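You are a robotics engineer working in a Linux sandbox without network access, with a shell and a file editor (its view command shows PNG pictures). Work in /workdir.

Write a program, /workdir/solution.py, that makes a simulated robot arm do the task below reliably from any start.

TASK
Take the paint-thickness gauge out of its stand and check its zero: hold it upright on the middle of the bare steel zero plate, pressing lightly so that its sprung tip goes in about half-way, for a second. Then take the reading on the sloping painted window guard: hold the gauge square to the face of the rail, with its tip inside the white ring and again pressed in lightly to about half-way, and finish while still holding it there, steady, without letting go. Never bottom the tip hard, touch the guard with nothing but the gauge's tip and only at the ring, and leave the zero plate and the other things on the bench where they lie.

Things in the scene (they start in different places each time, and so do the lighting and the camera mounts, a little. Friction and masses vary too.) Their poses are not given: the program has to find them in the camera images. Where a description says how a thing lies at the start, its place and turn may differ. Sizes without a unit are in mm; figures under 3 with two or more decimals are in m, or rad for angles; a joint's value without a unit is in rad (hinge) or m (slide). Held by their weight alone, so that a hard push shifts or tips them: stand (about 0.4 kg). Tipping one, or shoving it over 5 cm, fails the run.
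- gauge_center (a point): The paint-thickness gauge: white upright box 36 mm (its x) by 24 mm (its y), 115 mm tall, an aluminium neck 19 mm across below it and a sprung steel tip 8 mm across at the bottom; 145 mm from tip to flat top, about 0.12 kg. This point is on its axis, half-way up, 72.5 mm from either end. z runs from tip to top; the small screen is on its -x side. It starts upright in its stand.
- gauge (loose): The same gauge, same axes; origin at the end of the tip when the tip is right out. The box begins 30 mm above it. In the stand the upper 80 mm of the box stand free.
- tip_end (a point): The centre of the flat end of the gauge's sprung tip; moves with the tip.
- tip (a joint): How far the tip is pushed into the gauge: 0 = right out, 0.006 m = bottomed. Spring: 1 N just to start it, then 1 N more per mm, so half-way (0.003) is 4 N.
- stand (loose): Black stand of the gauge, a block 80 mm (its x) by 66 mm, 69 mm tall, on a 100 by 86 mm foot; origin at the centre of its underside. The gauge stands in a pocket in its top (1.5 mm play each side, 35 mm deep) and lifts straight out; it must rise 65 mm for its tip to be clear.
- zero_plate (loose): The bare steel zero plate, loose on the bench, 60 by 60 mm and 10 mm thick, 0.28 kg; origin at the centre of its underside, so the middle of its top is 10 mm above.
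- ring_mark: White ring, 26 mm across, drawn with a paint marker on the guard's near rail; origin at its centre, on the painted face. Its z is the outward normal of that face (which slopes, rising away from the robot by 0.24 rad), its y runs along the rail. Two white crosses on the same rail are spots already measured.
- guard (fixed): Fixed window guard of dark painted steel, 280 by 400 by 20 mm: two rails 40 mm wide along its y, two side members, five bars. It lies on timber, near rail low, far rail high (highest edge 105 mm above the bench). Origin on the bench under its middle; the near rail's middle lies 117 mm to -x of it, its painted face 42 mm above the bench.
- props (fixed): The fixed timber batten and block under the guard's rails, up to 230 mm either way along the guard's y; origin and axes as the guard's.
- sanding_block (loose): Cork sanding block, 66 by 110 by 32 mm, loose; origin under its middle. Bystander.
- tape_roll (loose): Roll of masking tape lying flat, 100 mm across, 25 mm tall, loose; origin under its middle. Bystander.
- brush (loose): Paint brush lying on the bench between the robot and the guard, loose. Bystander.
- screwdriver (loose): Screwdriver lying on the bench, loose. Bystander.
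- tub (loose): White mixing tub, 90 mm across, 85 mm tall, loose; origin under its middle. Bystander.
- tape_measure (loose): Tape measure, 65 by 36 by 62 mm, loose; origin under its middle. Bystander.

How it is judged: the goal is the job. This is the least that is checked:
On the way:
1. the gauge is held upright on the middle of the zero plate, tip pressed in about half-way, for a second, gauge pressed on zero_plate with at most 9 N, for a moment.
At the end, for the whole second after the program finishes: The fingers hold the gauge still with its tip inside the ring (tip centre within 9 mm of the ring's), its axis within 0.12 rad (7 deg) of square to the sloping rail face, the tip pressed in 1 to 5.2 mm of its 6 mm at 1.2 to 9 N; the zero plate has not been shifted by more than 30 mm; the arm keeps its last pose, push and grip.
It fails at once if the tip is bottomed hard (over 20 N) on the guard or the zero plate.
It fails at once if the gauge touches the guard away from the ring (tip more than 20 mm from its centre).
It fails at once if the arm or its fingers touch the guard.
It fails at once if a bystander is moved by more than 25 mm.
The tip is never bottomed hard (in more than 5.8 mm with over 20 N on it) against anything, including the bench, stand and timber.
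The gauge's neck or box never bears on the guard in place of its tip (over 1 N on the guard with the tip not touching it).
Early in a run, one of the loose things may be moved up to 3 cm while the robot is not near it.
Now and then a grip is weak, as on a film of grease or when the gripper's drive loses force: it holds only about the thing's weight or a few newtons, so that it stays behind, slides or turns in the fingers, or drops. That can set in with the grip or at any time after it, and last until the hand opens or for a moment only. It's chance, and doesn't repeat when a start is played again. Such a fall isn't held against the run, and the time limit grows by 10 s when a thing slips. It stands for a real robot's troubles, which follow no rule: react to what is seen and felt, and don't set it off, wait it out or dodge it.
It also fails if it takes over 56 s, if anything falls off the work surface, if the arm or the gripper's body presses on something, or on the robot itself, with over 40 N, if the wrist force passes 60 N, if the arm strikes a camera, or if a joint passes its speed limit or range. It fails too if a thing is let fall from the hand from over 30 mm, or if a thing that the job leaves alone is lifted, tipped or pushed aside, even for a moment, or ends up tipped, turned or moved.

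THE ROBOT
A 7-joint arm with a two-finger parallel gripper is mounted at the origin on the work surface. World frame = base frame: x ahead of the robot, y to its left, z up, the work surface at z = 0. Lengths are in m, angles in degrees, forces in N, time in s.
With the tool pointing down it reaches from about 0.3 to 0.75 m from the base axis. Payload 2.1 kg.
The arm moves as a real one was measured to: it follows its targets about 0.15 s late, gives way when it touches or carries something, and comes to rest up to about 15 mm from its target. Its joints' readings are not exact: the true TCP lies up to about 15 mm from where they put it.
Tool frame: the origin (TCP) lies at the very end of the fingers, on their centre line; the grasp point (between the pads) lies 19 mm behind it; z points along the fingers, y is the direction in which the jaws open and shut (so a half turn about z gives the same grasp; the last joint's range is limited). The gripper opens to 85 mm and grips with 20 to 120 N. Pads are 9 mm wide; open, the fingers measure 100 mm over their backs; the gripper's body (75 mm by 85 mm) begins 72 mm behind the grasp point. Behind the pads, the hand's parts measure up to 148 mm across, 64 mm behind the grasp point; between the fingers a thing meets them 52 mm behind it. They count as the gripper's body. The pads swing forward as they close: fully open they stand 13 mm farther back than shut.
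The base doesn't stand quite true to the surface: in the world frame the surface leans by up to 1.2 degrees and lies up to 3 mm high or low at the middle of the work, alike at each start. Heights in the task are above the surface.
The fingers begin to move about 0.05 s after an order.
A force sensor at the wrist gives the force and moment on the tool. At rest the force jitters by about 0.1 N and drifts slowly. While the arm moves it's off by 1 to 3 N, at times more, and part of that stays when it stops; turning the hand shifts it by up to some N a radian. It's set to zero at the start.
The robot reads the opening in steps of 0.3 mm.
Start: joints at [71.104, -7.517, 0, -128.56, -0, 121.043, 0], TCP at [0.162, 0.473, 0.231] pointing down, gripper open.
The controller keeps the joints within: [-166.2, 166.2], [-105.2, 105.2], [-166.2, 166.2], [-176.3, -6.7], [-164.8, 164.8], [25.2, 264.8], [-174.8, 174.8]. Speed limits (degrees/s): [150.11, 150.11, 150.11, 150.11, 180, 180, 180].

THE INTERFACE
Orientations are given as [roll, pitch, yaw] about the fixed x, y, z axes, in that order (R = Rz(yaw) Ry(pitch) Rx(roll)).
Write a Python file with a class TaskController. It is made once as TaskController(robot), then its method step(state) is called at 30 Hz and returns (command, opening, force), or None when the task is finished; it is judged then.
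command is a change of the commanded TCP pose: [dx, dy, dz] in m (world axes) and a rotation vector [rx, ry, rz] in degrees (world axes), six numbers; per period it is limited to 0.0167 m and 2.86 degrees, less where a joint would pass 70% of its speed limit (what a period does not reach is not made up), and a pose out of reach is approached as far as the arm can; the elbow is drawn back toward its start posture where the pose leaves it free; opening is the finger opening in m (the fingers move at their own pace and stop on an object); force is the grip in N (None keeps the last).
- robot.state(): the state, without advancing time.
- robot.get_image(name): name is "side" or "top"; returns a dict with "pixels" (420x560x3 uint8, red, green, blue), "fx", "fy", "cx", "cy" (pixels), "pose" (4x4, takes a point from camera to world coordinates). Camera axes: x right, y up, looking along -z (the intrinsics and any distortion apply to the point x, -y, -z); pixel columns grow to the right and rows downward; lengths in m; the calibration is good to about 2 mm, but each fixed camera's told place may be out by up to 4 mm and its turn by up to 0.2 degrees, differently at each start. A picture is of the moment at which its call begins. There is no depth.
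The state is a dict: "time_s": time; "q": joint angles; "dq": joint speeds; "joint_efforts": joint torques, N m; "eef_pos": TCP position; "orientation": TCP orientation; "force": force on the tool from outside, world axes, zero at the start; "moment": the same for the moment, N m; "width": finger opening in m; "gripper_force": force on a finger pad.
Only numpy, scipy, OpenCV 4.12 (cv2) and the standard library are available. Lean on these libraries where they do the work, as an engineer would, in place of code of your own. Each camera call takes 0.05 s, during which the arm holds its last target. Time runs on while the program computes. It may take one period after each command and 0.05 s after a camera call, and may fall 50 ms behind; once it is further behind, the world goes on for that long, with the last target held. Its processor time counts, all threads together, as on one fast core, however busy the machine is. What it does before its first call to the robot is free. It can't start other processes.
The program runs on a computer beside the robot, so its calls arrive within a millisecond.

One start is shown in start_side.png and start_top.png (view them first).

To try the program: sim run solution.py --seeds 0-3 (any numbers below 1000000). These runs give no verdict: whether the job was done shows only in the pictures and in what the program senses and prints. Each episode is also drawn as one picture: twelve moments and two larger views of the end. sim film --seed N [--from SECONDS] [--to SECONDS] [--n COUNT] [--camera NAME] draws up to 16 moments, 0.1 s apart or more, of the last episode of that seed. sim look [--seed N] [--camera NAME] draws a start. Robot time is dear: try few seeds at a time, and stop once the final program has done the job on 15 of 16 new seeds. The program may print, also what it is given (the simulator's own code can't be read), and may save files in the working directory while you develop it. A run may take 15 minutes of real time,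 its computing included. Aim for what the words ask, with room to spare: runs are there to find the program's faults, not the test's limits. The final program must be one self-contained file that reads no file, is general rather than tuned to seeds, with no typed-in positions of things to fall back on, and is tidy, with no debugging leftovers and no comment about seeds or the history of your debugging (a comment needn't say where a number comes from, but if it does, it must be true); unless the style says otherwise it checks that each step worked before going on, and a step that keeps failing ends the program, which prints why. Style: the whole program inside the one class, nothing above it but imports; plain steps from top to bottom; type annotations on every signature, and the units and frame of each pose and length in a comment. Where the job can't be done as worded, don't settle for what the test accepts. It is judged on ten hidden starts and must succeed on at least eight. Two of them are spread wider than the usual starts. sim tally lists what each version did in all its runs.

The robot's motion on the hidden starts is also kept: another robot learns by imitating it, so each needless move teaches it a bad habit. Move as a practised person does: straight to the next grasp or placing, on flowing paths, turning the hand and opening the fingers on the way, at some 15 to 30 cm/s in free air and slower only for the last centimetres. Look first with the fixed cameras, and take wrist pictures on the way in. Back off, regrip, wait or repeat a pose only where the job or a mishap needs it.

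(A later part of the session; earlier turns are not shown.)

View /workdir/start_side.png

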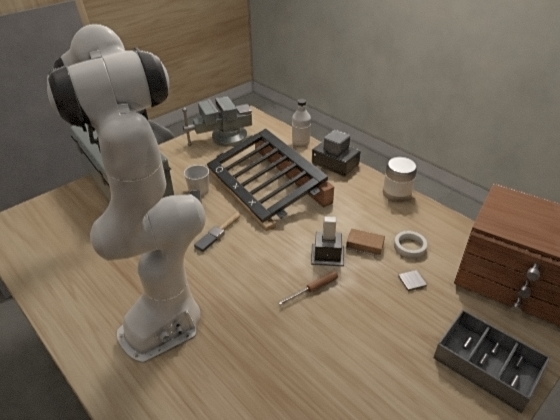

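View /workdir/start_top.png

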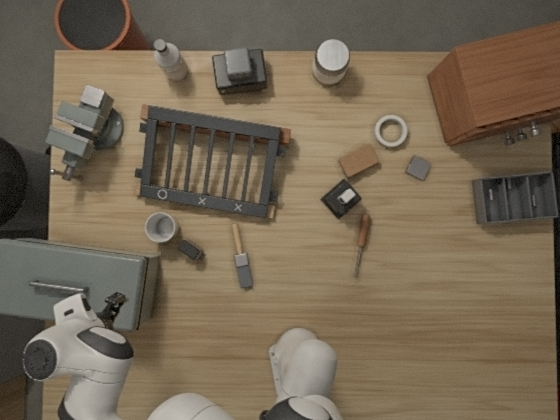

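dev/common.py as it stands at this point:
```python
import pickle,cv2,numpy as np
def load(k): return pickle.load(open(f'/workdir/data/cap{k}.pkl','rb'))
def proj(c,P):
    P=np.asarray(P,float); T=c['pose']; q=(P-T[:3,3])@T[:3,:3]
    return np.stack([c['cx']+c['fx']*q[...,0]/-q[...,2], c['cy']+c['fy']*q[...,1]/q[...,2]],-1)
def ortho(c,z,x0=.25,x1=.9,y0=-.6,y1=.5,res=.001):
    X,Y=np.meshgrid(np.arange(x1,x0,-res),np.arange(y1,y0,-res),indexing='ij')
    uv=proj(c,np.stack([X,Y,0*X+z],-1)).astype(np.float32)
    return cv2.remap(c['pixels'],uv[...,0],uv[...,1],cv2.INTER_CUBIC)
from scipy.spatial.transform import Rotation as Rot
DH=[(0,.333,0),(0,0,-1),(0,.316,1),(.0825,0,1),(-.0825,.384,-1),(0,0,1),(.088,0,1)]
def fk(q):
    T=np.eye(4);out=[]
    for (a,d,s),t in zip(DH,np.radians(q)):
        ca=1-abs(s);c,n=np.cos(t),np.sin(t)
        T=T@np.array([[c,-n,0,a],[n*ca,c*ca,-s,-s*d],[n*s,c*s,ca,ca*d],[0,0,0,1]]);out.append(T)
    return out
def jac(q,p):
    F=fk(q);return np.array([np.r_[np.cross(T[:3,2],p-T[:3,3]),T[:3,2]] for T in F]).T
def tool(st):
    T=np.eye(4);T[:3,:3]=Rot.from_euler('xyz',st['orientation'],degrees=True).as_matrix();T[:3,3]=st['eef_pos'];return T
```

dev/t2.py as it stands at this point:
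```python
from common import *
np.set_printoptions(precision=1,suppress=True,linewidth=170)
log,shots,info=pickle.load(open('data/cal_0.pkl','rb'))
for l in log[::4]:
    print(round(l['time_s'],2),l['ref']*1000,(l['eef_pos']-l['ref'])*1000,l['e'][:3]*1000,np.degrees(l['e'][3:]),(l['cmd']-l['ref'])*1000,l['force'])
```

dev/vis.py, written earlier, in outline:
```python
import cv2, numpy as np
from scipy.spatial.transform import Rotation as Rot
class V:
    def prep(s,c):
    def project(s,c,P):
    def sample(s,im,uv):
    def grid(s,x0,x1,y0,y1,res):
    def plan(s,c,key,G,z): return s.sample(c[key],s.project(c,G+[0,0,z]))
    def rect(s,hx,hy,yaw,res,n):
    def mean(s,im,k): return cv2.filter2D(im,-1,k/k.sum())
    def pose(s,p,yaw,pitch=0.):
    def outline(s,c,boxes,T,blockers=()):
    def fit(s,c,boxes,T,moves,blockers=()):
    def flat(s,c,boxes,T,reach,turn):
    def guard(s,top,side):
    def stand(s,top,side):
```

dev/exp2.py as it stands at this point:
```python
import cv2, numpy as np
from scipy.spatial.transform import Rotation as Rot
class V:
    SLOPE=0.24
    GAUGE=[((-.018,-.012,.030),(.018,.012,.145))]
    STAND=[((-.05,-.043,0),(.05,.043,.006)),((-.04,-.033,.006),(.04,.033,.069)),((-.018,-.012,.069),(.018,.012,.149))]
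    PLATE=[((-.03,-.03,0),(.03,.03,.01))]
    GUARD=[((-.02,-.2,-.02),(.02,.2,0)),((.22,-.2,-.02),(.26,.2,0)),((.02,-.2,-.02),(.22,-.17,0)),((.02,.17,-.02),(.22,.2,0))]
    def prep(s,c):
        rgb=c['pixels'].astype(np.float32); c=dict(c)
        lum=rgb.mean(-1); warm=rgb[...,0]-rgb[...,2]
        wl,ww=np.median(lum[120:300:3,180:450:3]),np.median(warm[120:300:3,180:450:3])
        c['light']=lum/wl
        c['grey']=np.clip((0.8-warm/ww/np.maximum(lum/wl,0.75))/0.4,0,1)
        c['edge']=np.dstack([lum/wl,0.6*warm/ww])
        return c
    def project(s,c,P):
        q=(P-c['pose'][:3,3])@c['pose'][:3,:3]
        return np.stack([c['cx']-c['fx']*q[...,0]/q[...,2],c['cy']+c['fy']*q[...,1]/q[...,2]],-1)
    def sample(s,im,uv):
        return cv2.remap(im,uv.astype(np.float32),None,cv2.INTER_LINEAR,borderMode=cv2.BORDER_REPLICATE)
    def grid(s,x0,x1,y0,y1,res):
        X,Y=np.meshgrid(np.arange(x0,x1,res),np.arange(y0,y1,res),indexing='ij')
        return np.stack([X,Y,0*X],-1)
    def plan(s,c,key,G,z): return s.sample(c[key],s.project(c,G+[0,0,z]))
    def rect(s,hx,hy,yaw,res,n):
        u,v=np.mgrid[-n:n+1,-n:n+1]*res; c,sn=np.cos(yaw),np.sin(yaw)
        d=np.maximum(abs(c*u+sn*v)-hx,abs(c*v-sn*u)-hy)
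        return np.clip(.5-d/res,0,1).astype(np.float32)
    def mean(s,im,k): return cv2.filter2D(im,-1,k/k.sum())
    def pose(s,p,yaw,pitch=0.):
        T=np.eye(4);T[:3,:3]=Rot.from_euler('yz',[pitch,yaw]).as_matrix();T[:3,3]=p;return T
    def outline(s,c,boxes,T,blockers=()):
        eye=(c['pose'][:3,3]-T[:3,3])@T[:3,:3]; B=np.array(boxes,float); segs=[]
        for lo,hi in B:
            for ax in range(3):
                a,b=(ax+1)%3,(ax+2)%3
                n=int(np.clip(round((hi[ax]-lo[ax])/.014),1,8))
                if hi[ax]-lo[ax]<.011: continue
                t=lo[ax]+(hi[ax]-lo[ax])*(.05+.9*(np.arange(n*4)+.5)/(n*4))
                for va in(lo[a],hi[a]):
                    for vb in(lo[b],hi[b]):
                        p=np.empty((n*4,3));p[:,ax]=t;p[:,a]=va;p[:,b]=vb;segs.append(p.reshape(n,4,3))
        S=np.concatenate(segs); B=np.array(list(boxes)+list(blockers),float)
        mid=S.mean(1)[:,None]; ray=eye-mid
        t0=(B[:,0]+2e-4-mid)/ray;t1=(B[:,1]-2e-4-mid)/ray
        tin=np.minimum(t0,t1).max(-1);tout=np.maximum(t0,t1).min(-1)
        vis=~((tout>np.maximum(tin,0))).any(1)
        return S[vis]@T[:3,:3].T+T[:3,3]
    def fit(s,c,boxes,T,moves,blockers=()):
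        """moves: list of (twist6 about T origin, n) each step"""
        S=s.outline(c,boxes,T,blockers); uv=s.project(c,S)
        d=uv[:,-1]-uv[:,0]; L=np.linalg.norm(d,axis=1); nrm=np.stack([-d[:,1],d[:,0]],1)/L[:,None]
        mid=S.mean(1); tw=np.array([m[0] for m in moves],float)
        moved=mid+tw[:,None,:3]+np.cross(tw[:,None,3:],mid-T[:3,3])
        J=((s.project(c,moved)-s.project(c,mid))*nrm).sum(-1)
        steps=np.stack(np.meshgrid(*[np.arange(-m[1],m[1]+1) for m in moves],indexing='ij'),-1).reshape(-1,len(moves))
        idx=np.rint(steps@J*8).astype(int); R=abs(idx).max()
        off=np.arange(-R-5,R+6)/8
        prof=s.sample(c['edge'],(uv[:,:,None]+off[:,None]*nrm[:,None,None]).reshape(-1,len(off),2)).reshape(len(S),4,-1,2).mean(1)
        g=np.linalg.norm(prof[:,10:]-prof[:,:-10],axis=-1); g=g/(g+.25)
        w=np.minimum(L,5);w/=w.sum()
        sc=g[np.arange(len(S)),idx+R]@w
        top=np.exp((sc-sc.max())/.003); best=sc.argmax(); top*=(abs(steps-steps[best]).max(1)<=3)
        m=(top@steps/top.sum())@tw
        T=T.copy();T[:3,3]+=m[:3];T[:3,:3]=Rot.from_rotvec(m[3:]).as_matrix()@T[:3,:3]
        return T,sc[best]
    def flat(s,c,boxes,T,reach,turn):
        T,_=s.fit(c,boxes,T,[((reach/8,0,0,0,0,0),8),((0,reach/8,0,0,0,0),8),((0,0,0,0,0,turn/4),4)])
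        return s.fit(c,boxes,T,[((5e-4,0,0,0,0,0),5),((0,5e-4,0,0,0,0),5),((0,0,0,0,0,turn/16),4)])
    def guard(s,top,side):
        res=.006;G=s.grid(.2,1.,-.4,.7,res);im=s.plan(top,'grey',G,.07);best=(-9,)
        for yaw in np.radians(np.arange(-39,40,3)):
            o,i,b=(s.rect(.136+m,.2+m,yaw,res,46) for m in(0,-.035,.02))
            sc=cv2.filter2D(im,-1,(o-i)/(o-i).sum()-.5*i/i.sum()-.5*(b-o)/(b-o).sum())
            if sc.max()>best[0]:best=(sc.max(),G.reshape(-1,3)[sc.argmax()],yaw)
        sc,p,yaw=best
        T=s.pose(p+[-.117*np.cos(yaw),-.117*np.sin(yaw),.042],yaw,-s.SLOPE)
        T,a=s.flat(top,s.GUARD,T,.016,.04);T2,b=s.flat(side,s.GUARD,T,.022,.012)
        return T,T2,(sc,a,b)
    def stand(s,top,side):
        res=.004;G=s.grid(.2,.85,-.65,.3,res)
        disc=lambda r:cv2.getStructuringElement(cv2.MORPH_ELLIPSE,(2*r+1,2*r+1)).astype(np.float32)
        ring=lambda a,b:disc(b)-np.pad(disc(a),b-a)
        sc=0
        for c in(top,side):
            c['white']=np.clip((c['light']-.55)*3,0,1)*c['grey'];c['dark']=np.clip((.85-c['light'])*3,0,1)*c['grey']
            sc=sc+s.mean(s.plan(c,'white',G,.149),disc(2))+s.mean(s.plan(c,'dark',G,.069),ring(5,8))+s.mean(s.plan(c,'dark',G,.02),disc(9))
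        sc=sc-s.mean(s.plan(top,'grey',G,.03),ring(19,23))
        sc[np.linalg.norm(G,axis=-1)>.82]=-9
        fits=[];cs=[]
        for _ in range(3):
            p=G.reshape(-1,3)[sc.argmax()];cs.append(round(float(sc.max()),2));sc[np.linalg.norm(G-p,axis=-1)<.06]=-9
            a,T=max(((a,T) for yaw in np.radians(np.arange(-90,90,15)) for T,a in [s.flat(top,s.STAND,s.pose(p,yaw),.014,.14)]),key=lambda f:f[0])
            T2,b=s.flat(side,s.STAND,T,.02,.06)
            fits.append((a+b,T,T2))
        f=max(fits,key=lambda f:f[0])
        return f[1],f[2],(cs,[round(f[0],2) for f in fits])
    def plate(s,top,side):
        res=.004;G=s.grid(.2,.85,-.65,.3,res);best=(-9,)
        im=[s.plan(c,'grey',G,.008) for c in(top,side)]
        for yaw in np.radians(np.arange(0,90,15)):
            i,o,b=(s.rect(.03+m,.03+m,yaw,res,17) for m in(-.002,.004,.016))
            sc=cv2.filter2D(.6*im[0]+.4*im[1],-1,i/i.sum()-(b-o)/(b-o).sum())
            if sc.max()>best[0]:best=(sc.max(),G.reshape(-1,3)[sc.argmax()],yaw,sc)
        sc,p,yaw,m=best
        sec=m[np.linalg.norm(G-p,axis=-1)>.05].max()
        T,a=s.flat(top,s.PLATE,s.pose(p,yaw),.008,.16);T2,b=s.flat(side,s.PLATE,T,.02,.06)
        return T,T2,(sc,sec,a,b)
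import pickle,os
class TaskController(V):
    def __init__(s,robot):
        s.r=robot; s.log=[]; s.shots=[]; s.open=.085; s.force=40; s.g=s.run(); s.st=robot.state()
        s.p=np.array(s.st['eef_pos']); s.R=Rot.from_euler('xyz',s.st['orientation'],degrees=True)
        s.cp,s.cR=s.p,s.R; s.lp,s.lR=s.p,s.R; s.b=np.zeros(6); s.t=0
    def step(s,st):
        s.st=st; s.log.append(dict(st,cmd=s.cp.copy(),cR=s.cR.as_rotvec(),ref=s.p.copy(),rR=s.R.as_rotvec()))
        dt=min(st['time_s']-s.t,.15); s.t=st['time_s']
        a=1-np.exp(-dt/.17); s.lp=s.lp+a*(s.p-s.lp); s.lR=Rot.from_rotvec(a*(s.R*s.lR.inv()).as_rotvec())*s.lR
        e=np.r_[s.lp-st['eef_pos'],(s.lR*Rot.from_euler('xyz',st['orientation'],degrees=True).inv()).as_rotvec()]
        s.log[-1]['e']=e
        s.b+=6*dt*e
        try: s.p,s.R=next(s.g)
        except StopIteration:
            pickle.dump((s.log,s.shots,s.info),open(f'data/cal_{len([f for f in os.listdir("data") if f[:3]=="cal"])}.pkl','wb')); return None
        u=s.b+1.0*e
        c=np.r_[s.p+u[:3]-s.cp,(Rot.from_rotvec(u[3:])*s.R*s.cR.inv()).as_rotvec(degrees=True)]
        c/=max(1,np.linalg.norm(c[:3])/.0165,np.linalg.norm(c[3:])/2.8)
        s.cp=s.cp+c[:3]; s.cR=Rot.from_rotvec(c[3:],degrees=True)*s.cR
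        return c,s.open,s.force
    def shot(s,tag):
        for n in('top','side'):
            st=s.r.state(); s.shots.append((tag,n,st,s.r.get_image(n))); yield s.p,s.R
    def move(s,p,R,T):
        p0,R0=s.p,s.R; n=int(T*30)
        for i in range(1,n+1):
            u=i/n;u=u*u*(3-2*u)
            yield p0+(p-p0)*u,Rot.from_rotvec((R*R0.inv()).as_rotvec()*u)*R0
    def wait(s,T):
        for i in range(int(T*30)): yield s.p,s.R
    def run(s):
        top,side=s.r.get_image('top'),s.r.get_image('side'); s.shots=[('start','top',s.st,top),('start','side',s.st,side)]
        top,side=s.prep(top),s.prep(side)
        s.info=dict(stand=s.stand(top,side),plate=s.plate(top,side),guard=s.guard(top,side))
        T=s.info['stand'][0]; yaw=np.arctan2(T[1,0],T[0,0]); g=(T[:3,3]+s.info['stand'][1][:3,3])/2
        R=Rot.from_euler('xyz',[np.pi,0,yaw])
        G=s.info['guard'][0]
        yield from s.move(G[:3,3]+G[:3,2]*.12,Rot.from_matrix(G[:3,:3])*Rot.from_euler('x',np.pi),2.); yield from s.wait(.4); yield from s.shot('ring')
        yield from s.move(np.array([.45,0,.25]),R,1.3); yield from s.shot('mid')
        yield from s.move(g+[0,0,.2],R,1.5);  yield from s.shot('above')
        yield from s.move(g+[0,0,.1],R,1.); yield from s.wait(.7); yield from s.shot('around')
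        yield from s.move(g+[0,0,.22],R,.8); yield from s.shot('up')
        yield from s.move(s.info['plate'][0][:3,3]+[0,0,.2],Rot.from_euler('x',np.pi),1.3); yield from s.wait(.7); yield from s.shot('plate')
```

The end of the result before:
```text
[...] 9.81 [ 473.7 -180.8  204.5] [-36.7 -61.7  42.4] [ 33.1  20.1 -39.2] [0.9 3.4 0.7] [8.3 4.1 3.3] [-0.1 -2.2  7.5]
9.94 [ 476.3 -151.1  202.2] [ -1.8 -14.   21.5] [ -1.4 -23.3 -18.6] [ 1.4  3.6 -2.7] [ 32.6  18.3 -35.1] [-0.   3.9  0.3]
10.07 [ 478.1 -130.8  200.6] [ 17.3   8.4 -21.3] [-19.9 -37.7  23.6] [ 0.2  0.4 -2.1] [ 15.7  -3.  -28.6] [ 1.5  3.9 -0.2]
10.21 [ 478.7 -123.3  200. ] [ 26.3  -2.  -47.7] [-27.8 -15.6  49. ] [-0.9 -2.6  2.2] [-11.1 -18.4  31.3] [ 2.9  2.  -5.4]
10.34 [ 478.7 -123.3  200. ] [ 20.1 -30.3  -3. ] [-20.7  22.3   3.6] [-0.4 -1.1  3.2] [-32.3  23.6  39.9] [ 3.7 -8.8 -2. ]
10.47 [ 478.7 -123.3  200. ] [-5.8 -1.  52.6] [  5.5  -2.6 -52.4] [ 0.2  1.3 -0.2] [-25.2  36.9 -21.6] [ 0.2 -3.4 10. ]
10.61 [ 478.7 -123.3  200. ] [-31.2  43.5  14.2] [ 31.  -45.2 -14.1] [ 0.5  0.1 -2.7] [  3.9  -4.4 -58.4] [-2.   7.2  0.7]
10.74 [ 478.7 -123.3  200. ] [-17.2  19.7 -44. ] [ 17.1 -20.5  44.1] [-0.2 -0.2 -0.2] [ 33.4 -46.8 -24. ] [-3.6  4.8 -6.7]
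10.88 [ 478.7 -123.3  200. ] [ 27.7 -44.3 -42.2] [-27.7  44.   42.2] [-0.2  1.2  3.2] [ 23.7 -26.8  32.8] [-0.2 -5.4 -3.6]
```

```bash
cd /workdir; cat > dev/sysid.py <<'E'
from common import *
from scipy import signal, optimize
np.set_printoptions(precision=3,suppress=True,linewidth=170)
for f in('cal_0','cal_1','exp_523'):
    log,_,_=pickle.load(open(f'data/{f}.pkl','rb'))
    t=np.array([l['time_s'] for l in log]);u=np.array([np.r_[l['cmd'],0,0,0] for l in log]);
    R0=Rot.from_euler('x',np.pi)
    u[:,3:]=(Rot.from_rotvec([l['cR'] for l in log])*R0.inv()).as_rotvec()
    y=np.c_[[l['eef_pos'] for l in log],(Rot.from_euler('xyz',[l['orientation'] for l in log],degrees=True)*R0.inv()).as_rotvec()]
    tt=np.arange(0,t[-1],.004)
    for ax in range(6):
        def res(p):
            d,w,z=p
            uu=np.interp(tt-d,t,u[:,ax])-u[0,ax]
            b,a=signal.bilinear([w*w],[1,2*z*w,w*w],250)
            return np.interp(t,tt,signal.lfilter(b,a,uu))+u[0,ax]-y[:,ax]
        r=optimize.least_squares(res,[.05,12,.7]);print(f,ax,r.x,'lag',round(r.x[0]+2*r.x[2]/r.x[1],3),'rms',np.std(r.fun)*1000)
E
python3 dev/sysid.py
```

```text
cal_0 0 [ 0.115 20.511  0.628] lag 0.177 rms 9.172301121691405
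cal_0 1 [ 0.084 13.631  0.422] lag 0.146 rms 8.381650736773198
cal_0 2 [ 0.09  14.042  0.596] lag 0.175 rms 5.37787008178258
cal_0 3 [  0.154 109.049   2.832] lag 0.206 rms 16.176466904740803
cal_0 4 [  0.126 123.036   6.498] lag 0.232 rms 16.43920264069713
cal_0 5 [  0.146 130.511   2.958] lag 0.191 rms 16.690116342810317
cal_1 0 [ 0.111 22.139  0.74 ] lag 0.178 rms 8.789142967477895
cal_1 1 [ 0.07  12.451  0.424] lag 0.138 rms 7.140141674325397
cal_1 2 [ 0.073 12.627  0.623] lag 0.172 rms 4.94556049372171
cal_1 3 [  0.148 102.056   4.829] lag 0.242 rms 9.519742982955172
cal_1 4 [  0.141 197.914   8.246] lag 0.224 rms 15.337580291435177
cal_1 5 [ 0.124 20.774  0.625] lag 0.184 rms 15.36683028967328
exp_523 0 [-0.161  9.573  1.532] lag 0.159 rms 4.789102950343304
exp_523 1 [0.072 9.115 0.324] lag 0.143 rms 2.8367319650152645
exp_523 2 [ 0.134 19.913  0.354] lag 0.17 rms 2.011320656669336
exp_523 3 [ 0.012 43.328  5.862] lag 0.283 rms 9.760839078241972
exp_523 4 [ 0.442 23.784  0.007] lag 0.442 rms 15.414735032776077
exp_523 5 [ 0.037 21.52   1.781] lag 0.203 rms 19.345671496099595
scipy/optimize/_lsq/trf.py:527: RuntimeWarning: overflow encountered in dot
  cost_new = 0.5 * np.dot(f_new, f_new)
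```

```bash
cd /workdir; python3 - <<'E'
s=open('dev/exp2.py').read()
s=s.replace("a=1-np.exp(-dt/.17); s.lp=s.lp+a*(s.p-s.lp); s.lR=Rot.from_rotvec(a*(s.R*s.lR.inv()).as_rotvec())*s.lR",
"L=s.log[-12:];ts=[l['time_s'] for l in L];i=np.interp(s.t-.155,ts,range(len(L)));j=min(int(i)+1,len(L)-1);a=i%1;i=int(i);s.lp=L[i]['ref']*(1-a)+a*L[j]['ref'];A=Rot.from_rotvec(L[i]['rR']);s.lR=Rot.from_rotvec(a*(Rot.from_rotvec(L[j]['rR'])*A.inv()).as_rotvec())*A")
s=s.replace("s.b+=6*dt*e","s.b+=2.5*dt*e").replace("u=s.b+1.0*e","u=s.b")
open('dev/exp2.py','w').write(s)
E
sim run dev/exp2.py --seeds 3 | grep -v drawn; sed -i 's/cal_0/cal_2/' dev/t2.py; python3 dev/t2.py
```

```text
seed 3: ran (12.35 s, 0.25 s of it while the program computed)
  peaks (forces smoothed over 0.04 s; joint_speed as a share of its limit): {'wrist_N': 1.62, 'joint_speed': 0.44}
1 run
0.0 [161.8 472.6 230.8] [0. 0. 0.] [0. 0. 0.] [-0. -0.  0.] [0. 0. 0.] [0. 0. 0.]
0.48 [165.2 467.3 229.9] [-3.4  5.2  0.9] [ 0.2 -0.3 -0. ] [ 0. -0. -0.] [ 0.1 -0.1 -0. ] [ 0.  -0.   0.2]
0.62 [174.9 452.5 227.3] [-11.3  17.6   1.7] [ 0.6 -1.4  1.1] [ 0.3 -0.2 -0.3] [ 0.2 -0.2  0. ] [-1.2  0.6  1.3]
0.75 [189.8 429.7 223.3] [-17.2  28.5   0.1] [ 0.4 -2.7  4.4] [ 1.2 -1.  -0.7] [ 0.4 -1.   0.8] [-0.6  1.2  0.3]
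0.88 [209.1 400.2 218.2] [-19.6  35.1   0.7] [-2.4 -1.5  5.2] [ 2.  -1.5 -0.8] [ 0.2 -1.7  2.5] [ 0.5  2.8 -0.4]
1.02 [231.7 365.7 212.1] [-21.4  39.4   4. ] [-4.6  0.3  2.9] [ 2.  -1.5 -0.7] [-0.9 -2.   4. ] [ 0.3  2.6 -0.2]
1.15 [256.7 327.4 205.4] [-24.7  41.5   7.2] [-4.2  2.6  0.6] [ 1.5 -1.3 -0.6] [-2.5 -1.7  4.6] [-0.7  1.  -0.4]
1.28 [283.2 287.  198.3] [-28.5  42.3   8.4] [-2.2  4.5 -0.2] [ 0.8 -1.  -0.5] [-3.6 -0.5  4.7] [ 0.6 -0.1 -0.4]
1.42 [310.1 245.8 191.1] [-31.6  42.7   8.3] [0.3 5.1 0.1] [ 0.1 -0.7 -0.4] [-4.   1.1  4.6] [ 1.3 -0.7  0.5]
1.55 [336.6 205.4 184. ] [-33.2  42.9   8. ] [2.3 4.2 0.3] [-0.6 -0.4 -0.3] [-3.7  2.7  4.7] [ 0.8 -3.1 -0.7]
1.68 [361.6 167.2 177.3] [-32.9  42.2   8.1] [ 3.6  2.6 -0.2] [-1.1 -0.  -0.2] [-2.7  3.9  4.8] [ 2.7 -0.1  1.3]
1.82 [384.2 132.6 171.2] [-31.1  39.7   8.8] [ 4.6  0.9 -1.6] [-1.4  0.4 -0.1] [-1.4  4.6  4.6] [ 0.8 -0.7 -0.7]
1.95 [403.5 103.2 166.1] [-28.9  35.1  11.2] [ 6.1 -0.3 -5.1] [-1.6  0.8 -0. ] [0.3 4.7 3.6] [ 1.1 -3.6  0.1]
2.08 [418.4  80.3 162.1] [-25.3  29.   10.7] [ 7.5 -1.7 -5.9] [-1.6  1.1  0.1] [2.5 4.4 1.7] [-1.4 -0.3  1.2]
2.22 [428.1  65.6 159.5] [-19.6  21.1   6.7] [ 7.8 -3.1 -3.5] [-1.3  1.   0.2] [ 5.1  3.7 -0. ] [ 0.1 -1.3  0.4]
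2.35 [431.5  60.3 158.6] [-9.6 10.8  2.4] [ 4.9 -3.7 -1.1] [-0.8  0.7  0.3] [ 7.5  2.5 -0.9] [ 0.9  0.2 -0.2]
2.48 [431.5  60.3 158.6] [-0.8  3.  -1.4] [ 0.7 -2.7  1.5] [-0.2  0.4  0.4] [ 8.6  1.4 -0.9] [ 0.2 -1.2 -0.5]
2.62 [431.5  60.3 158.6] [ 2.8  1.3 -3. ] [-2.8 -1.3  3. ] [0.2 0.2 0.5] [ 8.3  0.7 -0.2] [ 0.3 -0.1 -0.7]
2.75 [431.5  60.3 158.6] [ 3.9  1.1 -2.3] [-3.9 -1.1  2.3] [0.4 0.3 0.5] [7.2 0.3 0.7] [-0.1 -0.2 -0.3]
2.98 [431.6  59.8 159.3] [ 4.2 -0.  -2.5] [-4.3  0.5  1.8] [0.6 0.4 0.6] [4.8 0.2 1.9] [-0.1 -0.4 -0.3]
3.12 [432.7  56.5 164.4] [ 3.2  3.3 -7.4] [-4.3  0.3  1.9] [0.4 0.4 0.8] [3.4 0.3 2.5] [-0.7  0.2 -0.6]
3.25 [434.5  50.4 173.5] [  4.4   8.  -13.2] [-6.5 -1.3  3. ] [0.1 1.  1.1] [1.7 0.3 3.3] [ 0.  -0.3 -1.2]
3.38 [436.9  42.6 185.5] [  5.2   8.7 -16.6] [-8.   0.3  3. ] [0.2 1.4 1.7] [-0.7 -0.1  4.3] [-1.2 -0.8 -0.9]
3.52 [439.7  33.6 199. ] [  4.6   5.3 -16. ] [-7.8  5.   0.3] [0.4 1.4 2.2] [-3.4  0.6  5. ] [-0.6  0.4  0.3]
3.65 [442.5  24.4 213. ] [  1.8   3.7 -13.7] [-5.1  7.  -2.6] [0.4 1.3 2.3] [-5.7  2.6  4.7] [ 1.  -1.4  0.6]
3.78 [445.2  15.6 226.3] [ -1.8   5.9 -11.6] [-1.3  4.4 -3.9] [0.2 1.1 1.8] [-6.9  4.7  3.7] [ 1.3 -0.4  0.7]
3.92 [447.5   8.2 237.6] [-5.7  8.5 -8.2] [ 3.   0.3 -5.2] [-0.2  1.   1. ] [-6.8  5.7  2.2] [1.3 0.9 1.6]
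4.05 [449.2   2.7 245.9] [-7.1  8.3 -5. ] [ 5.1 -1.8 -4.9] [-0.4  0.9  0.3] [-5.5  5.4  0.4] [-0.3 -0.9  1.1]
4.18 [450.    0.1 249.8] [-5.3  6.1 -2.7] [ 4.3 -2.8 -2.3] [-0.4  0.5 -0.4] [-3.8  4.7 -0.9] [ 0.8 -0.  -1. ]
4.42 [450.2  -0.5 249.9] [-0.7  3.9 -2.7] [ 0.5 -3.4  2.8] [-0.  -0.6 -1.8] [-2.5  2.8 -0.6] [ 0.3  0.1 -0.1]
4.55 [454.6 -11.3 248.3] [-3.9 13.3 -2.1] [-0.6 -2.2  3.8] [ 0.1 -0.9 -2. ] [-2.5  1.7  0.5] [-0.1  1.3 -0.2]
4.68 [463.9 -34.4 244.8] [-11.1  26.1   2.3] [ 0.7 -0.4  1.6] [ 0.2 -0.8 -1.5] [-2.6  1.2  1.6] [0.3 0.9 0.3]
4.82 [477.  -66.8 239.9] [-20.1  35.3   7.5] [ 5.2  1.5 -2. ] [ 0.3 -0.8 -0.8] [-1.9  1.3  1.6] [-0.9  1.6 -0.9]
4.95 [ 492.8 -105.9  234. ] [-28.2  41.7  11. ] [10.1  3.1 -4.2] [ 0.1 -1.  -0.2] [0.5 2.1 0.7] [-2.5  1.1 -0.4]
5.08 [ 510.1 -148.7  227.5] [-30.5  46.8  11.8] [10.4  2.8 -4.3] [-0.1 -0.7  0.3] [ 4.   3.1 -0.8] [ 0.5 -1.5  0.3]
5.22 [ 527.9 -192.7  220.9] [-29.1  50.   10.7] [ 8.4  1.  -3. ] [-0.2 -0.3  0.5] [ 7.3  3.8 -2.1] [-0.3 -2.5  0.3]
5.35 [ 544.9 -234.8  214.5] [-25.7  50.1   9.1] [ 5.8 -0.8 -1.6] [-0.1 -0.1  0.5] [ 9.8  3.9 -2.9] [1.4 0.2 0.9]
5.48 [ 560.2 -272.5  208.8] [-19.5  45.1   7.2] [ 1.6 -0.8 -0.5] [0.3 0.3 0.4] [11.2  3.6 -3.3] [-0.4  0.3  0.1]
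5.62 [ 572.4 -302.8  204.2] [-11.6  33.9   4.3] [-3.   2.2  1.1] [1.1 0.9 0.3] [11.2  3.7 -3.3] [ 0.7 -0.4  0.2]
5.75 [ 580.6 -323.1  201.1] [-5.7 22.3  0.4] [-4.3  2.3  3.3] [1.2 0.6 0. ] [ 9.9  4.5 -2.6] [ 1.1 -0.   0.6]
5.88 [ 583.6 -330.5  200. ] [ 0.5  9.5 -3. ] [-4.5  0.5  4.5] [ 0.9 -0.  -0.2] [ 8.5  5.1 -1.3] [-0.9  0.9 -0.2]
6.12 [ 583.6 -330.5  198.7] [ 6.4  0.8 -2.5] [-6.4 -0.8  3.7] [-0.1 -0.7 -0.4] [5.4 4.9 1.3] [ 0.5 -0.8 -0.2]
6.25 [ 583.6 -330.5  189.6] [7.2 1.9 7.5] [-7.2 -1.9  2.2] [-0.4 -0.7 -0.5] [3.2 4.4 2.3] [-0.5  0.3  0.5]
6.38 [ 583.6 -330.5  174.1] [ 4.3  2.9 18.3] [-4.3 -2.9 -0.8] [-1.1 -0.9 -0.3] [1.  3.7 2.7] [0.5 0.3 0.2]
6.52 [ 583.6 -330.5  155. ] [-2.   5.5 24.6] [ 2.  -5.5 -2.7] [-1.9 -1.5 -0.1] [0.4 2.4 2.1] [-1.2 -0.6 -0. ]
6.65 [ 583.6 -330.5  135.2] [-3.9  6.2 24.8] [ 3.9 -6.2 -1.8] [-2.  -1.2  0.1] [1.4 0.4 1.3] [ 0.2  1.4 -0.8]
6.78 [ 583.6 -330.5  117.5] [-3.   5.8 19.9] [ 3.  -5.8  0.9] [-1.6 -0.7  0.1] [ 2.6 -1.6  1. ] [ 1.4  0.4 -1.1]
6.92 [ 583.6 -330.5  104.9] [-1.5  4.6 13. ] [ 1.5 -4.6  2.3] [-1.1 -0.3  0.1] [ 3.5 -3.4  1.5] [ 1.4 -0.4 -0.5]
7.05 [ 583.6 -330.5  100. ] [-0.3  2.5  5.1] [ 0.3 -2.5  1.5] [-0.5  0.1 -0.1] [ 3.8 -4.7  2.3] [ 0.6  0.1 -0.7]
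7.18 [ 583.6 -330.5  100. ] [0.7 0.6 0.7] [-0.7 -0.6 -0.5] [-0.2  0.3 -0.4] [ 3.7 -5.3  2.5] [-0.   0.  -0.9]
7.32 [ 583.6 -330.5  100. ] [ 1.3 -0.7  0.4] [-1.3  0.7 -0.4] [ 0.   0.4 -0.7] [ 3.4 -5.3  2.3] [-0.2 -0.2 -0.2]
7.45 [ 583.6 -330.5  100. ] [ 1.1 -0.9 -0.2] [-1.1  0.9  0.2] [ 0.1  0.3 -0.9] [ 3.  -5.   2.2] [-0.1  0.   0. ]
7.58 [ 583.6 -330.5  100. ] [ 0.8 -0.7 -0.9] [-0.8  0.7  0.9] [ 0.1  0.2 -0.8] [ 2.6 -4.7  2.4] [ 0.1 -0.3 -0.4]
7.72 [ 583.6 -330.5  100. ] [ 0.8 -0.5 -1.4] [-0.8  0.5  1.4] [ 0.1  0.1 -0.5] [ 2.4 -4.5  2.8] [-0.2 -0.4 -0.2]
7.95 [ 583.6 -330.5  100.6] [ 1.3 -0.9 -1.9] [-1.3  0.9  1.3] [ 0.1  0.1 -0.2] [ 1.8 -4.1  3.5] [-0.2 -0.1 -0. ]
8.08 [ 583.6 -330.5  113.5] [  1.7  -1.3 -14. ] [-1.7  1.3  0.8] [ 0.2  0.2 -0.1] [ 1.3 -3.7  3.9] [ 0.3 -0.  -0.8]
8.22 [ 583.6 -330.5  138. ] [  5.7  -3.6 -29.8] [-5.7  3.6  2.3] [ 0.7  0.9 -0. ] [ 0.4 -3.1  4.3] [-1.3 -0.3 -1.8]
8.35 [ 583.6 -330.5  167.5] [  9.3  -5.  -35.5] [-9.3  5.   1.5] [ 1.   1.5 -0. ] [-2.1 -1.6  5.1] [ 1.2 -0.3 -0.3]
8.48 [ 583.6 -330.5  195.3] [  7.9  -3.4 -28.9] [-7.9  3.4 -3.8] [ 0.8  1.6 -0. ] [-5.2 -0.1  5. ] [ 1.1 -0.7  0.8]
8.62 [ 583.6 -330.5  214.8] [  3.2  -0.6 -15.8] [-3.2  0.6 -7.9] [ 0.3  1.2 -0. ] [-7.3  0.7  3.1] [-0.2 -0.2  1.2]
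8.8 [ 583.6 -330.5  220. ] [-2.1  2.2  2. ] [ 2.1 -2.2 -4.7] [-0.1  0.5 -0. ] [-7.7  0.6  0.5] [-0.6  0.1  1.4]
8.98 [ 583.6 -328.   219.7] [-4.3  0.7  0.9] [ 4.3 -3.2 -0.6] [-0.3 -0.1 -0. ] [-5.9 -0.9 -1.2] [ 0.9 -0.6 -0.2]
9.12 [ 583.6 -317.8  218.3] [-4.  -7.9 -0.4] [ 4.  -3.1  1.9] [-0.4 -0.3  0.1] [-4.5 -2.1 -1.1] [ 0.7 -0.9 -0.8]
9.25 [ 583.6 -301.6  216.1] [ -0.7 -17.2   0.4] [ 0.7 -1.1  2.1] [-0.6 -0.4 -0.4] [-3.5 -2.9 -0.3] [-0.5 -0.3  0.6]
9.38 [ 583.6 -281.3  213.4] [  3.3 -23.9  -0.3] [-3.2  0.7  3.5] [-0.9 -0.7 -1.1] [-3.8 -3.   0.4] [-1.2 -1.2 -0.2]
9.52 [ 583.5 -258.9  210.4] [  4.3 -25.5  -1.7] [-4.2 -0.4  5.2] [-1.1 -1.5 -1.6] [-5.1 -2.8  1.9] [ 0.5 -1.7  0.4]
9.65 [ 583.5 -236.2  207.3] [  3.1 -24.    0.4] [-3.  -2.4  3.1] [-1.  -2.  -1.7] [-6.3 -3.2  3.4] [-0.6 -0.6  0.1]
9.78 [ 583.5 -215.2  204.5] [  1.2 -22.    3.4] [-1.2 -2.7 -0.1] [-0.6 -1.7 -1.4] [-7.1 -4.1  4. ] [-0.7  0.3  0.7]
9.92 [ 583.5 -197.8  202.2] [ -1.4 -18.7   4.2] [ 1.5 -1.9 -1.5] [-0.2 -1.2 -1. ] [-7.2 -4.9  3.8] [0.6 0.3 0.6]
10.05 [ 583.5 -185.9  200.6] [ -3.5 -13.6   2.8] [ 3.5 -0.8 -0.9] [ 0.1 -0.7 -0.3] [-6.4 -5.4  3.3] [ 0.3  1.3 -1.1]
10.18 [ 583.5 -181.6  200. ] [-4.3 -6.4  0.7] [4.3 0.5 0. ] [ 0.3 -0.3  0.4] [-5.2 -5.5  3.2] [-0.3  0.5 -0.9]
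10.32 [ 583.5 -181.6  200. ] [-4.1 -2.1 -0.2] [4.1 1.9 0.3] [0.4 0.1 1.2] [-3.7 -5.1  3.2] [-0.4 -0.5 -0.3]
10.45 [ 583.5 -181.6  200. ] [-3.4 -2.3 -0. ] [3.4 2.3 0. ] [0.5 0.3 1.9] [-2.4 -4.4  3.3] [-0.5 -0.5 -0.4]
10.58 [ 583.5 -181.6  200. ] [-3.2 -2.2  0. ] [ 3.2  2.2 -0. ] [0.5 0.3 1.9] [-1.4 -3.7  3.3] [ 0.1 -0.4 -0.2]
10.72 [ 583.5 -181.6  200. ] [-2.9 -1.3  0. ] [ 2.9  1.3 -0. ] [0.5 0.3 1.8] [-0.3 -3.   3.3] [ 0.2 -0.6 -0.7]
10.85 [ 583.5 -181.6  200. ] [-2.4  0.3 -0. ] [ 2.4 -0.3  0. ] [0.4 0.3 1.6] [ 0.6 -2.8  3.3] [ 0.3 -0.  -0.5]
```

```bash
cd /workdir; sim run dev/exp2.py --seeds 4-7 | grep -v drawn; cat > dev/fr.py <<'E'
from common import *
np.set_printoptions(precision=3,suppress=True,linewidth=170)
for f in['cal_2','cal_3','cal_4','cal_5','cal_6']:
    log,_,_=pickle.load(open(f'data/{f}.pkl','rb'));A=[];b=[]
    t=np.array([l['time_s'] for l in log]);R0=Rot.from_euler('x',np.pi)
    u=np.c_[[l['cmd'] for l in log],(Rot.from_rotvec([l['cR'] for l in log])*R0.inv()).as_rotvec()]
    DQ=np.radians([l['dq'] for l in log]);DD=np.gradient(DQ,t,axis=0)
    for l,dq,dd in zip(log,DQ,DD):
        if (abs(dq)>.008).sum()<6: continue
        c=np.array([np.interp(l['time_s']-.1,t,u[:,i]) for i in range(6)])
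        J=jac(l['q'],l['eef_pos'])
        e=np.r_[c[:3]-l['eef_pos'],(Rot.from_rotvec(c[3:])*R0*Rot.from_matrix(tool(l)[:3,:3]).inv()).as_rotvec()]
        W=np.array([1,1,1,.3,.3,.3])[:,None]
        A.append(W*np.hstack([J*dq,J*np.tanh(dq/.008),J*dd]));b.append(W[:,0]*e)
    x,*_=np.linalg.lstsq(np.vstack(A),np.hstack(b));print(x[:7],np.degrees(x[7:14]),x[14:],np.std(np.vstack(A)@x-np.hstack(b)).round(4))
E
python3 dev/fr.py
```

```text
seed 4: ran (12.38 s, 0.28 s of it while the program computed)
  peaks (forces smoothed over 0.04 s; joint_speed as a share of its limit): {'wrist_N': 1.73, 'joint_speed': 0.39}
seed 5: ran (12.38 s, 0.28 s of it while the program computed)
  peaks (forces smoothed over 0.04 s; joint_speed as a share of its limit): {'wrist_N': 1.63, 'joint_speed': 0.33}
seed 6: ran (12.37 s, 0.28 s of it while the program computed)
  peaks (forces smoothed over 0.04 s; joint_speed as a share of its limit): {'wrist_N': 1.63, 'joint_speed': 0.35}
seed 7: ran (12.38 s, 0.28 s of it while the program computed)
  peaks (forces smoothed over 0.04 s; joint_speed as a share of its limit): {'wrist_N': 1.79, 'joint_speed': 0.47}
4 run
[0.05  0.096 0.039 0.091 0.069 0.105 0.08 ] [-0.003  0.089  0.024 -0.142  1.098  0.676  1.545] [-0.001  0.007  0.     0.005 -0.004  0.005 -0.003] 0.0033
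[0.023 0.088 0.006 0.085 0.055 0.089 0.095] [ 0.25   0.009  0.178 -0.028  1.389  1.009  1.237] [ 0.001  0.006 -0.004  0.003 -0.004  0.005 -0.   ] 0.0029
[0.057 0.089 0.027 0.089 0.072 0.096 0.072] [-0.209  0.138 -0.012 -0.09   0.985  0.759  1.548] [ 0.002  0.005  0.     0.004 -0.003  0.004 -0.001] 0.0032
[0.048 0.092 0.027 0.088 0.071 0.095 0.065] [-0.091  0.114  0.109 -0.089  1.089  0.82   1.672] [ 0.001  0.006 -0.     0.003 -0.001  0.004 -0.001] 0.0031
[ 0.055  0.089 -0.015  0.09   0.037  0.086  0.084] [-0.026  0.157  0.199 -0.05   1.052  1.076  1.119] [ 0.002  0.006 -0.003  0.004 -0.004  0.003 -0.001] 0.0029
```

```bash
cd /workdir; cat > dev/capfit.py <<'E'
from common import *; from vis import *
from scipy import optimize
np.set_printoptions(precision=2,suppress=True,linewidth=190)
class W(V):
    def outline(s,c,boxes,T,blockers=()):
        return boxes(c,T) if callable(boxes) else V.outline(s,c,boxes,T,blockers)
v=W()
def circ(r,ry=None):
    a=np.linspace(0,2*np.pi,80,endpoint=False).reshape(20,4)
    P=np.stack([r*np.cos(a),(ry or r)*np.sin(a),0*a],-1)
    return lambda c,T:P@T[:3,:3].T+T[:3,3]
def cyl(r,z0,z1):
    def f(c,T):
        side=np.cross(T[:3,2],c['pose'][:3,3]-T[:3,3]);side/=np.linalg.norm(side)
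        z=np.linspace(z0,z1,12).reshape(3,4,1)
        return np.concatenate([T[:3,3]+z*T[:3,2]+k*r*side for k in(-1,1)])
    return f
def shift(c,m,T,reach,ny=1):
    X,Y=np.r_[c['pose'][:3,0],0,0,0],np.r_[c['pose'][:3,1],0,0,0]
    T,_=v.fit(c,m,T,[(X*.001,reach),(Y*.001,reach*ny)]);return v.fit(c,m,T,[(X*.0003,6),(Y*.0003,6*ny)])
def capT(q,tilt,ctr):
    C=np.eye(4);C[:3,:3]=Rot.from_euler('y',tilt).as_matrix();C[:3,3]=ctr
    return fk(np.r_[q[:6],0])[-1]@C
runs=[pickle.load(open(f'data/{f}.pkl','rb')) for f in['exp_523']+[f'cal_{i}' for i in range(7)]]
if __name__=='__main__':
    S=[(n,st,v.prep(c)) for r in runs[2:] for tag,n,st,c in r[1] if tag in('around','plate','above')]
    for tilt in(-.4,-.35,-.3,-.25,-.2):
        print(tilt,[[round(float(np.mean([shift(c,circ(r),capT(st['q'],tilt,[0,0,-.07]),16)[1] for n,st,c in S if n==cam])),3) for r in(.031,.032,.033,.034)] for cam in('top','side')])
    for z in((.12,.15),(.13,.16),(.14,.17)):
        print(z,[round(float(np.mean([shift(c,cyl(r,*z),fk(st['q'])[-1],14,0)[1] for n,st,c in S if n=='side'])),3) for r in(.035,.036,.037,.0375,.038,.039)])
E
python3 dev/capfit.py
```

```text
-0.4 [[0.419, 0.447, 0.466, 0.492], [0.394, 0.383, 0.377, 0.375]]
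-0.35 [[0.422, 0.45, 0.491, 0.528], [0.428, 0.424, 0.424, 0.42]]
-0.3 [[0.418, 0.459, 0.517, 0.582], [0.456, 0.463, 0.47, 0.482]]
-0.25 [[0.416, 0.472, 0.57, 0.627], [0.493, 0.52, 0.535, 0.542]]
-0.2 [[0.426, 0.508, 0.614, 0.632], [0.531, 0.555, 0.563, 0.554]]
(0.12, 0.15) [0.489, 0.502, 0.493, 0.477, 0.452, 0.401]
(0.13, 0.16) [0.485, 0.503, 0.5, 0.482, 0.464, 0.422]
(0.14, 0.17) [0.456, 0.473, 0.47, 0.462, 0.449, 0.432]
```

```bash
cd /workdir; cat > dev/c2.py <<'E'
from capfit import *
S=[(n,st,v.prep(c)) for r in runs[2:] for tag,n,st,c in r[1] if tag in('around','plate','above')]
for tilt in(-.22,-.19,-.175,-.16,-.13):
    print(tilt,[[round(float(np.mean([shift(c,circ(r),capT(st['q'],tilt,[0,0,-.07]),16)[1] for n,st,c in S if n==cam])),3) for r in(.0325,.033,.0335,.034,.0345)] for cam in('top','side')])
E
python3 dev/c2.py
cat > dev/ba.py <<'E'
from capfit import *
TILT,RC=-.18,.0335
obs=[];tiles=[]
for i,(log,shots,info) in enumerate(runs):
    for tag,n,st,c in shots:
        c=v.prep(c)
        if not(tag=='start' and n=='side'):
            T0=capT(st['q'],TILT,[0,0,-.07]);T,sc=shift(c,circ(RC),T0,18)
            print(i,tag,n,'cap',round(sc,2),(T-T0)[:3,3]@c['pose'][:3,:2]*1000,end='')
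            if sc>.42 and not(i in(1,2) and tag!='start'): obs.append((i,n,'cap',st['q'],c,v.project(c,T[:3,3])))
            if n=='side':
                T0=fk(st['q'])[-1];T,sc=shift(c,cyl(.0363,.125,.16),T0,16,0);print(' collar',round(sc,2),(T-T0)[:3,3]@c['pose'][:3,0]*1000,end='')
                if sc>.4 and i not in(1,2): obs.append((i,n,'collar',st['q'],c,v.project(c,T[:3,3]+.14*T[:3,2])))
            print()
for k in range(16):
    d=load(k);cs={n:v.prep(d[n][0]) for n in('top','side')}
    i={0:0,1:1,2:2,3:3,4:4,5:5,6:6,7:7}.get(k,k)
    for j,(f,h) in enumerate(((v.stand,.07),(v.plate,.01),(v.guard,0))):
        r=f(cs['top'],cs['side'])
        for m,n in enumerate(cs): obs.append((i,n,j,(r[m][:3,3]+[0,0,h]+r[m][:3,0]*.12*(j==2)),cs[n],v.project(cs[n],r[m][:3,3]+[0,0,h]+r[m][:3,0]*.12*(j==2))))
pickle.dump([(a,b,c,d,{k:e[k] for k in('fx','fy','cx','cy','pose')},f) for a,b,c,d,e,f in obs],open('data/obs.pkl','wb'))
E
python3 dev/ba.py
```

```text
-0.22 [[0.551, 0.601, 0.629, 0.634, 0.617], [0.553, 0.558, 0.559, 0.555, 0.55]]
-0.19 [[0.579, 0.619, 0.635, 0.629, 0.6], [0.562, 0.562, 0.558, 0.55, 0.539]]
-0.175 [[0.589, 0.623, 0.634, 0.622, 0.592], [0.56, 0.557, 0.551, 0.54, 0.525]]
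-0.16 [[0.595, 0.624, 0.629, 0.614, 0.584], [0.553, 0.547, 0.538, 0.525, 0.507]]
-0.13 [[0.601, 0.619, 0.618, 0.6, 0.564], [0.523, 0.513, 0.5, 0.485, 0.468]]
0 start top cap 0.56 [-2.36  2.91]
0 above top cap 0.65 [-4.01  3.98]
0 above side cap 0.57 [-1.04 -4.06] collar 0.52 -5.620873730540666
0 around top cap 0.65 [-3.71  3.11]
0 around side cap 0.59 [-2.05 -4.29] collar 0.5 -6.908816242079467
0 yaw top cap 0.65 [-3.73  3.88]
0 yaw side cap 0.58 [-1.38 -4.31] collar 0.51 -5.473152141541818
0 yaw top cap 0.65 [-3.83  3.97]
0 yaw side cap 0.59 [-1.29 -4.3 ] collar 0.47 -5.52679070901616
0 yaw top cap 0.65 [-3.72  3.93]
0 yaw side cap 0.58 [-1.17 -4.36] collar 0.48 -5.989919023858704
0 tilt top cap 0.62 [-4.08  3.79]
0 tilt side cap 0.6 [-1.   -5.31] collar 0.4 -1.0621438594756207
0 ring top cap 0.65 [-2.49  3.03]
0 ring side cap 0.53 [-3.51 -2.51] collar 0.49 -4.18487921880618
1 start top cap 0.59 [-5.04 -4.1 ]
1 ring top cap 0.65 [-6.39 -3.63]
1 ring side cap 0.56 [ 1.49 -5.05] collar 0.5 -1.2549937811508654
1 mid top cap 0.66 [-7.5  -2.11]
1 mid side cap 0.57 [-0.07 -3.22] collar 0.66 -1.669939456503801
1 above top cap 0.61 [-11.52  -1.33]
1 above side cap 0.62 [-0.14 -5.07] collar 0.68 -2.117923661256824
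1 around top cap 0.54 [-10.43  -1.75]
1 around side cap 0.63 [-0.47 -4.21] collar 0.65 -2.289694622741527
1 up top cap 0.61 [-11.57  -0.41]
1 up side cap 0.62 [-0.27 -4.03] collar 0.63 -2.3746675977348426
1 plate top cap 0.66 [-8.36 -2.55]
1 plate side cap 0.61 [ 0.24 -5.25] collar 0.53 -3.6517760354729445
2 start top cap 0.52 [-0.2   2.78]
2 ring top cap 0.57 [-4.87  0.82]
2 ring side cap 0.42 [-5.47  4.19] collar 0.45 -5.161609900953365
2 mid top cap 0.61 [-2.6   3.77]
2 mid side cap 0.45 [-6.16  5.17] collar 0.52 -7.153750283127584
2 above top cap 0.63 [-3.04  5.36]
2 above side cap 0.49 [-2.27  5.19] collar 0.51 -4.062567067646143
2 around top cap 0.64 [-1.57  4.39]
2 around side cap 0.48 [-1.43  2.26] collar 0.5 -5.841314344769684
2 up top cap 0.66 [-3.31  6.72]
2 up side cap 0.47 [-1.54  4.08] collar 0.33 -10.002640748419944
2 plate top cap 0.63 [-2.81  4.05]
2 plate side cap 0.52 [-2.57  0.97] collar 0.45 -4.12004821817137
3 start top cap 0.56 [ 1.6  -0.34]
3 ring top cap 0.61 [-0.01 -0.65]
3 ring side cap 0.53 [-1.08 -1.81] collar 0.5 -5.438029931316855
3 mid top cap 0.64 [-1.69  1.36]
3 mid side cap 0.41 [-2.97 -1.18] collar 0.71 -3.7029356358628682
3 above top cap 0.63 [-1.15  2.02]
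3 above side cap 0.56 [-1.42 -4.35] collar 0.7 -3.907662510514713
3 around top cap 0.63 [-1.08  1.12]
3 around side cap 0.53 [-1.88 -3.97] collar 0.6 -3.784613366157027
3 up top cap 0.63 [-1.16  2.19]
3 up side cap 0.55 [-1.01 -3.8 ] collar 0.66 -3.968108401558373
3 plate top cap 0.68 [-1.01  1.92]
3 plate side cap 0.49 [-2.84 -3.08] collar 0.53 -3.576352228518346
4 start top cap 0.54 [ 3.75 -3.52]
4 ring top cap 0.65 [ 0.96 -4.14]
4 ring side cap 0.33 [-7.04 -0.97] collar 0.29 -7.854362686046726
4 mid top cap 0.63 [-1.39 -1.71]
4 mid side cap 0.45 [-6.44  1.93] collar 0.53 -8.14131337364427
4 above top cap 0.65 [-1.74 -0.63]
4 above side cap 0.47 [-5.43  1.58] collar 0.33 -8.968592508899963
4 around top cap 0.65 [-1.34 -1.22]
4 around side cap 0.49 [-5.88  1.36] collar 0.31 -8.073832411960474
4 up top cap 0.64 [-1.48 -0.5 ]
4 up side cap 0.5 [-4.85  1.46] collar 0.29 -9.34031965405175
4 plate top cap 0.47 [-1.88 -0.44]
4 plate side cap 0.41 [-4.73  0.02] collar 0.46 -8.737617153143365
5 start top cap 0.58 [-1.44 -0.24]
5 ring top cap 0.66 [-2.1  -1.38]
5 ring side cap 0.44 [-6.36  1.83] collar 0.5 -4.333936532939965
5 mid top cap 0.64 [-3.45 -0.43]
5 mid side cap 0.53 [-1.58  2.35] collar 0.57 -4.168858976157254
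5 above top cap 0.62 [-4.62 -1.39]
5 above side cap 0.61 [-1.82 -0.26] collar 0.63 -4.73038308365734
5 around top cap 0.62 [-4.14 -2.04]
5 around side cap 0.61 [-2.16 -0.45] collar 0.56 -5.550829402690993
5 up top cap 0.62 [-4.3  -1.05]
5 up side cap 0.6 [-1.51  0.07] collar 0.63 -4.694731257936352
5 plate top cap 0.61 [-4.87 -0.35]
5 plate side cap 0.62 [-1.33  0.63] collar 0.5 -6.24300721375134
6 start top cap 0.62 [ 2.04 -3.44]
6 ring top cap 0.61 [-0.83 -2.82]
6 ring side cap 0.58 [-1.79  0.94] collar 0.56 -4.840877474639333
6 mid top cap 0.62 [-2.32 -1.09]
6 mid side cap 0.59 [-1.12  2.79] collar 0.61 -3.661332292761742
6 above top cap 0.64 [-2.58  1.12]
6 above side cap 0.67 [-1.85  0.76] collar 0.58 -4.1456380681579255
6 around top cap 0.64 [-1.95  0.69]
6 around side cap 0.67 [-2.14  0.9 ] collar 0.54 -5.156724996136612
6 up top cap 0.48 [-1.5   1.39]
6 up side cap 0.68 [-1.53  1.08] collar 0.49 -3.7264069047510446
6 plate top cap 0.67 [-2.07  0.31]
6 plate side cap 0.66 [-1.85  1.4 ] collar 0.54 -6.322281842569781
7 start top cap 0.6 [ 0.86 -0.75]
7 ring top cap 0.66 [-0.83 -3.03]
7 ring side cap 0.52 [-3.52 -1.97] collar 0.47 -8.37880094794806
7 mid top cap 0.65 [-2.46 -2.03]
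7 mid side cap 0.51 [-3.59 -1.89] collar 0.54 -6.59933396901289
7 above top cap 0.68 [-2.87 -2.  ]
7 above side cap 0.57 [-3.19 -2.23] collar 0.35 -7.712696609578989
7 around top cap 0.69 [-2.6  -3.09]
7 around side cap 0.52 [-3.77 -2.43] collar 0.42 -7.6364846410076614
7 up top cap 0.68 [-2.84 -1.85]
7 up side cap 0.56 [-2.32 -2.93] collar 0.3 -7.816176535828806
7 plate top cap 0.64 [-3.68 -3.31]
7 plate side cap 0.59 [-3.16 -4.64] collar 0.47 -5.410064304507541
```

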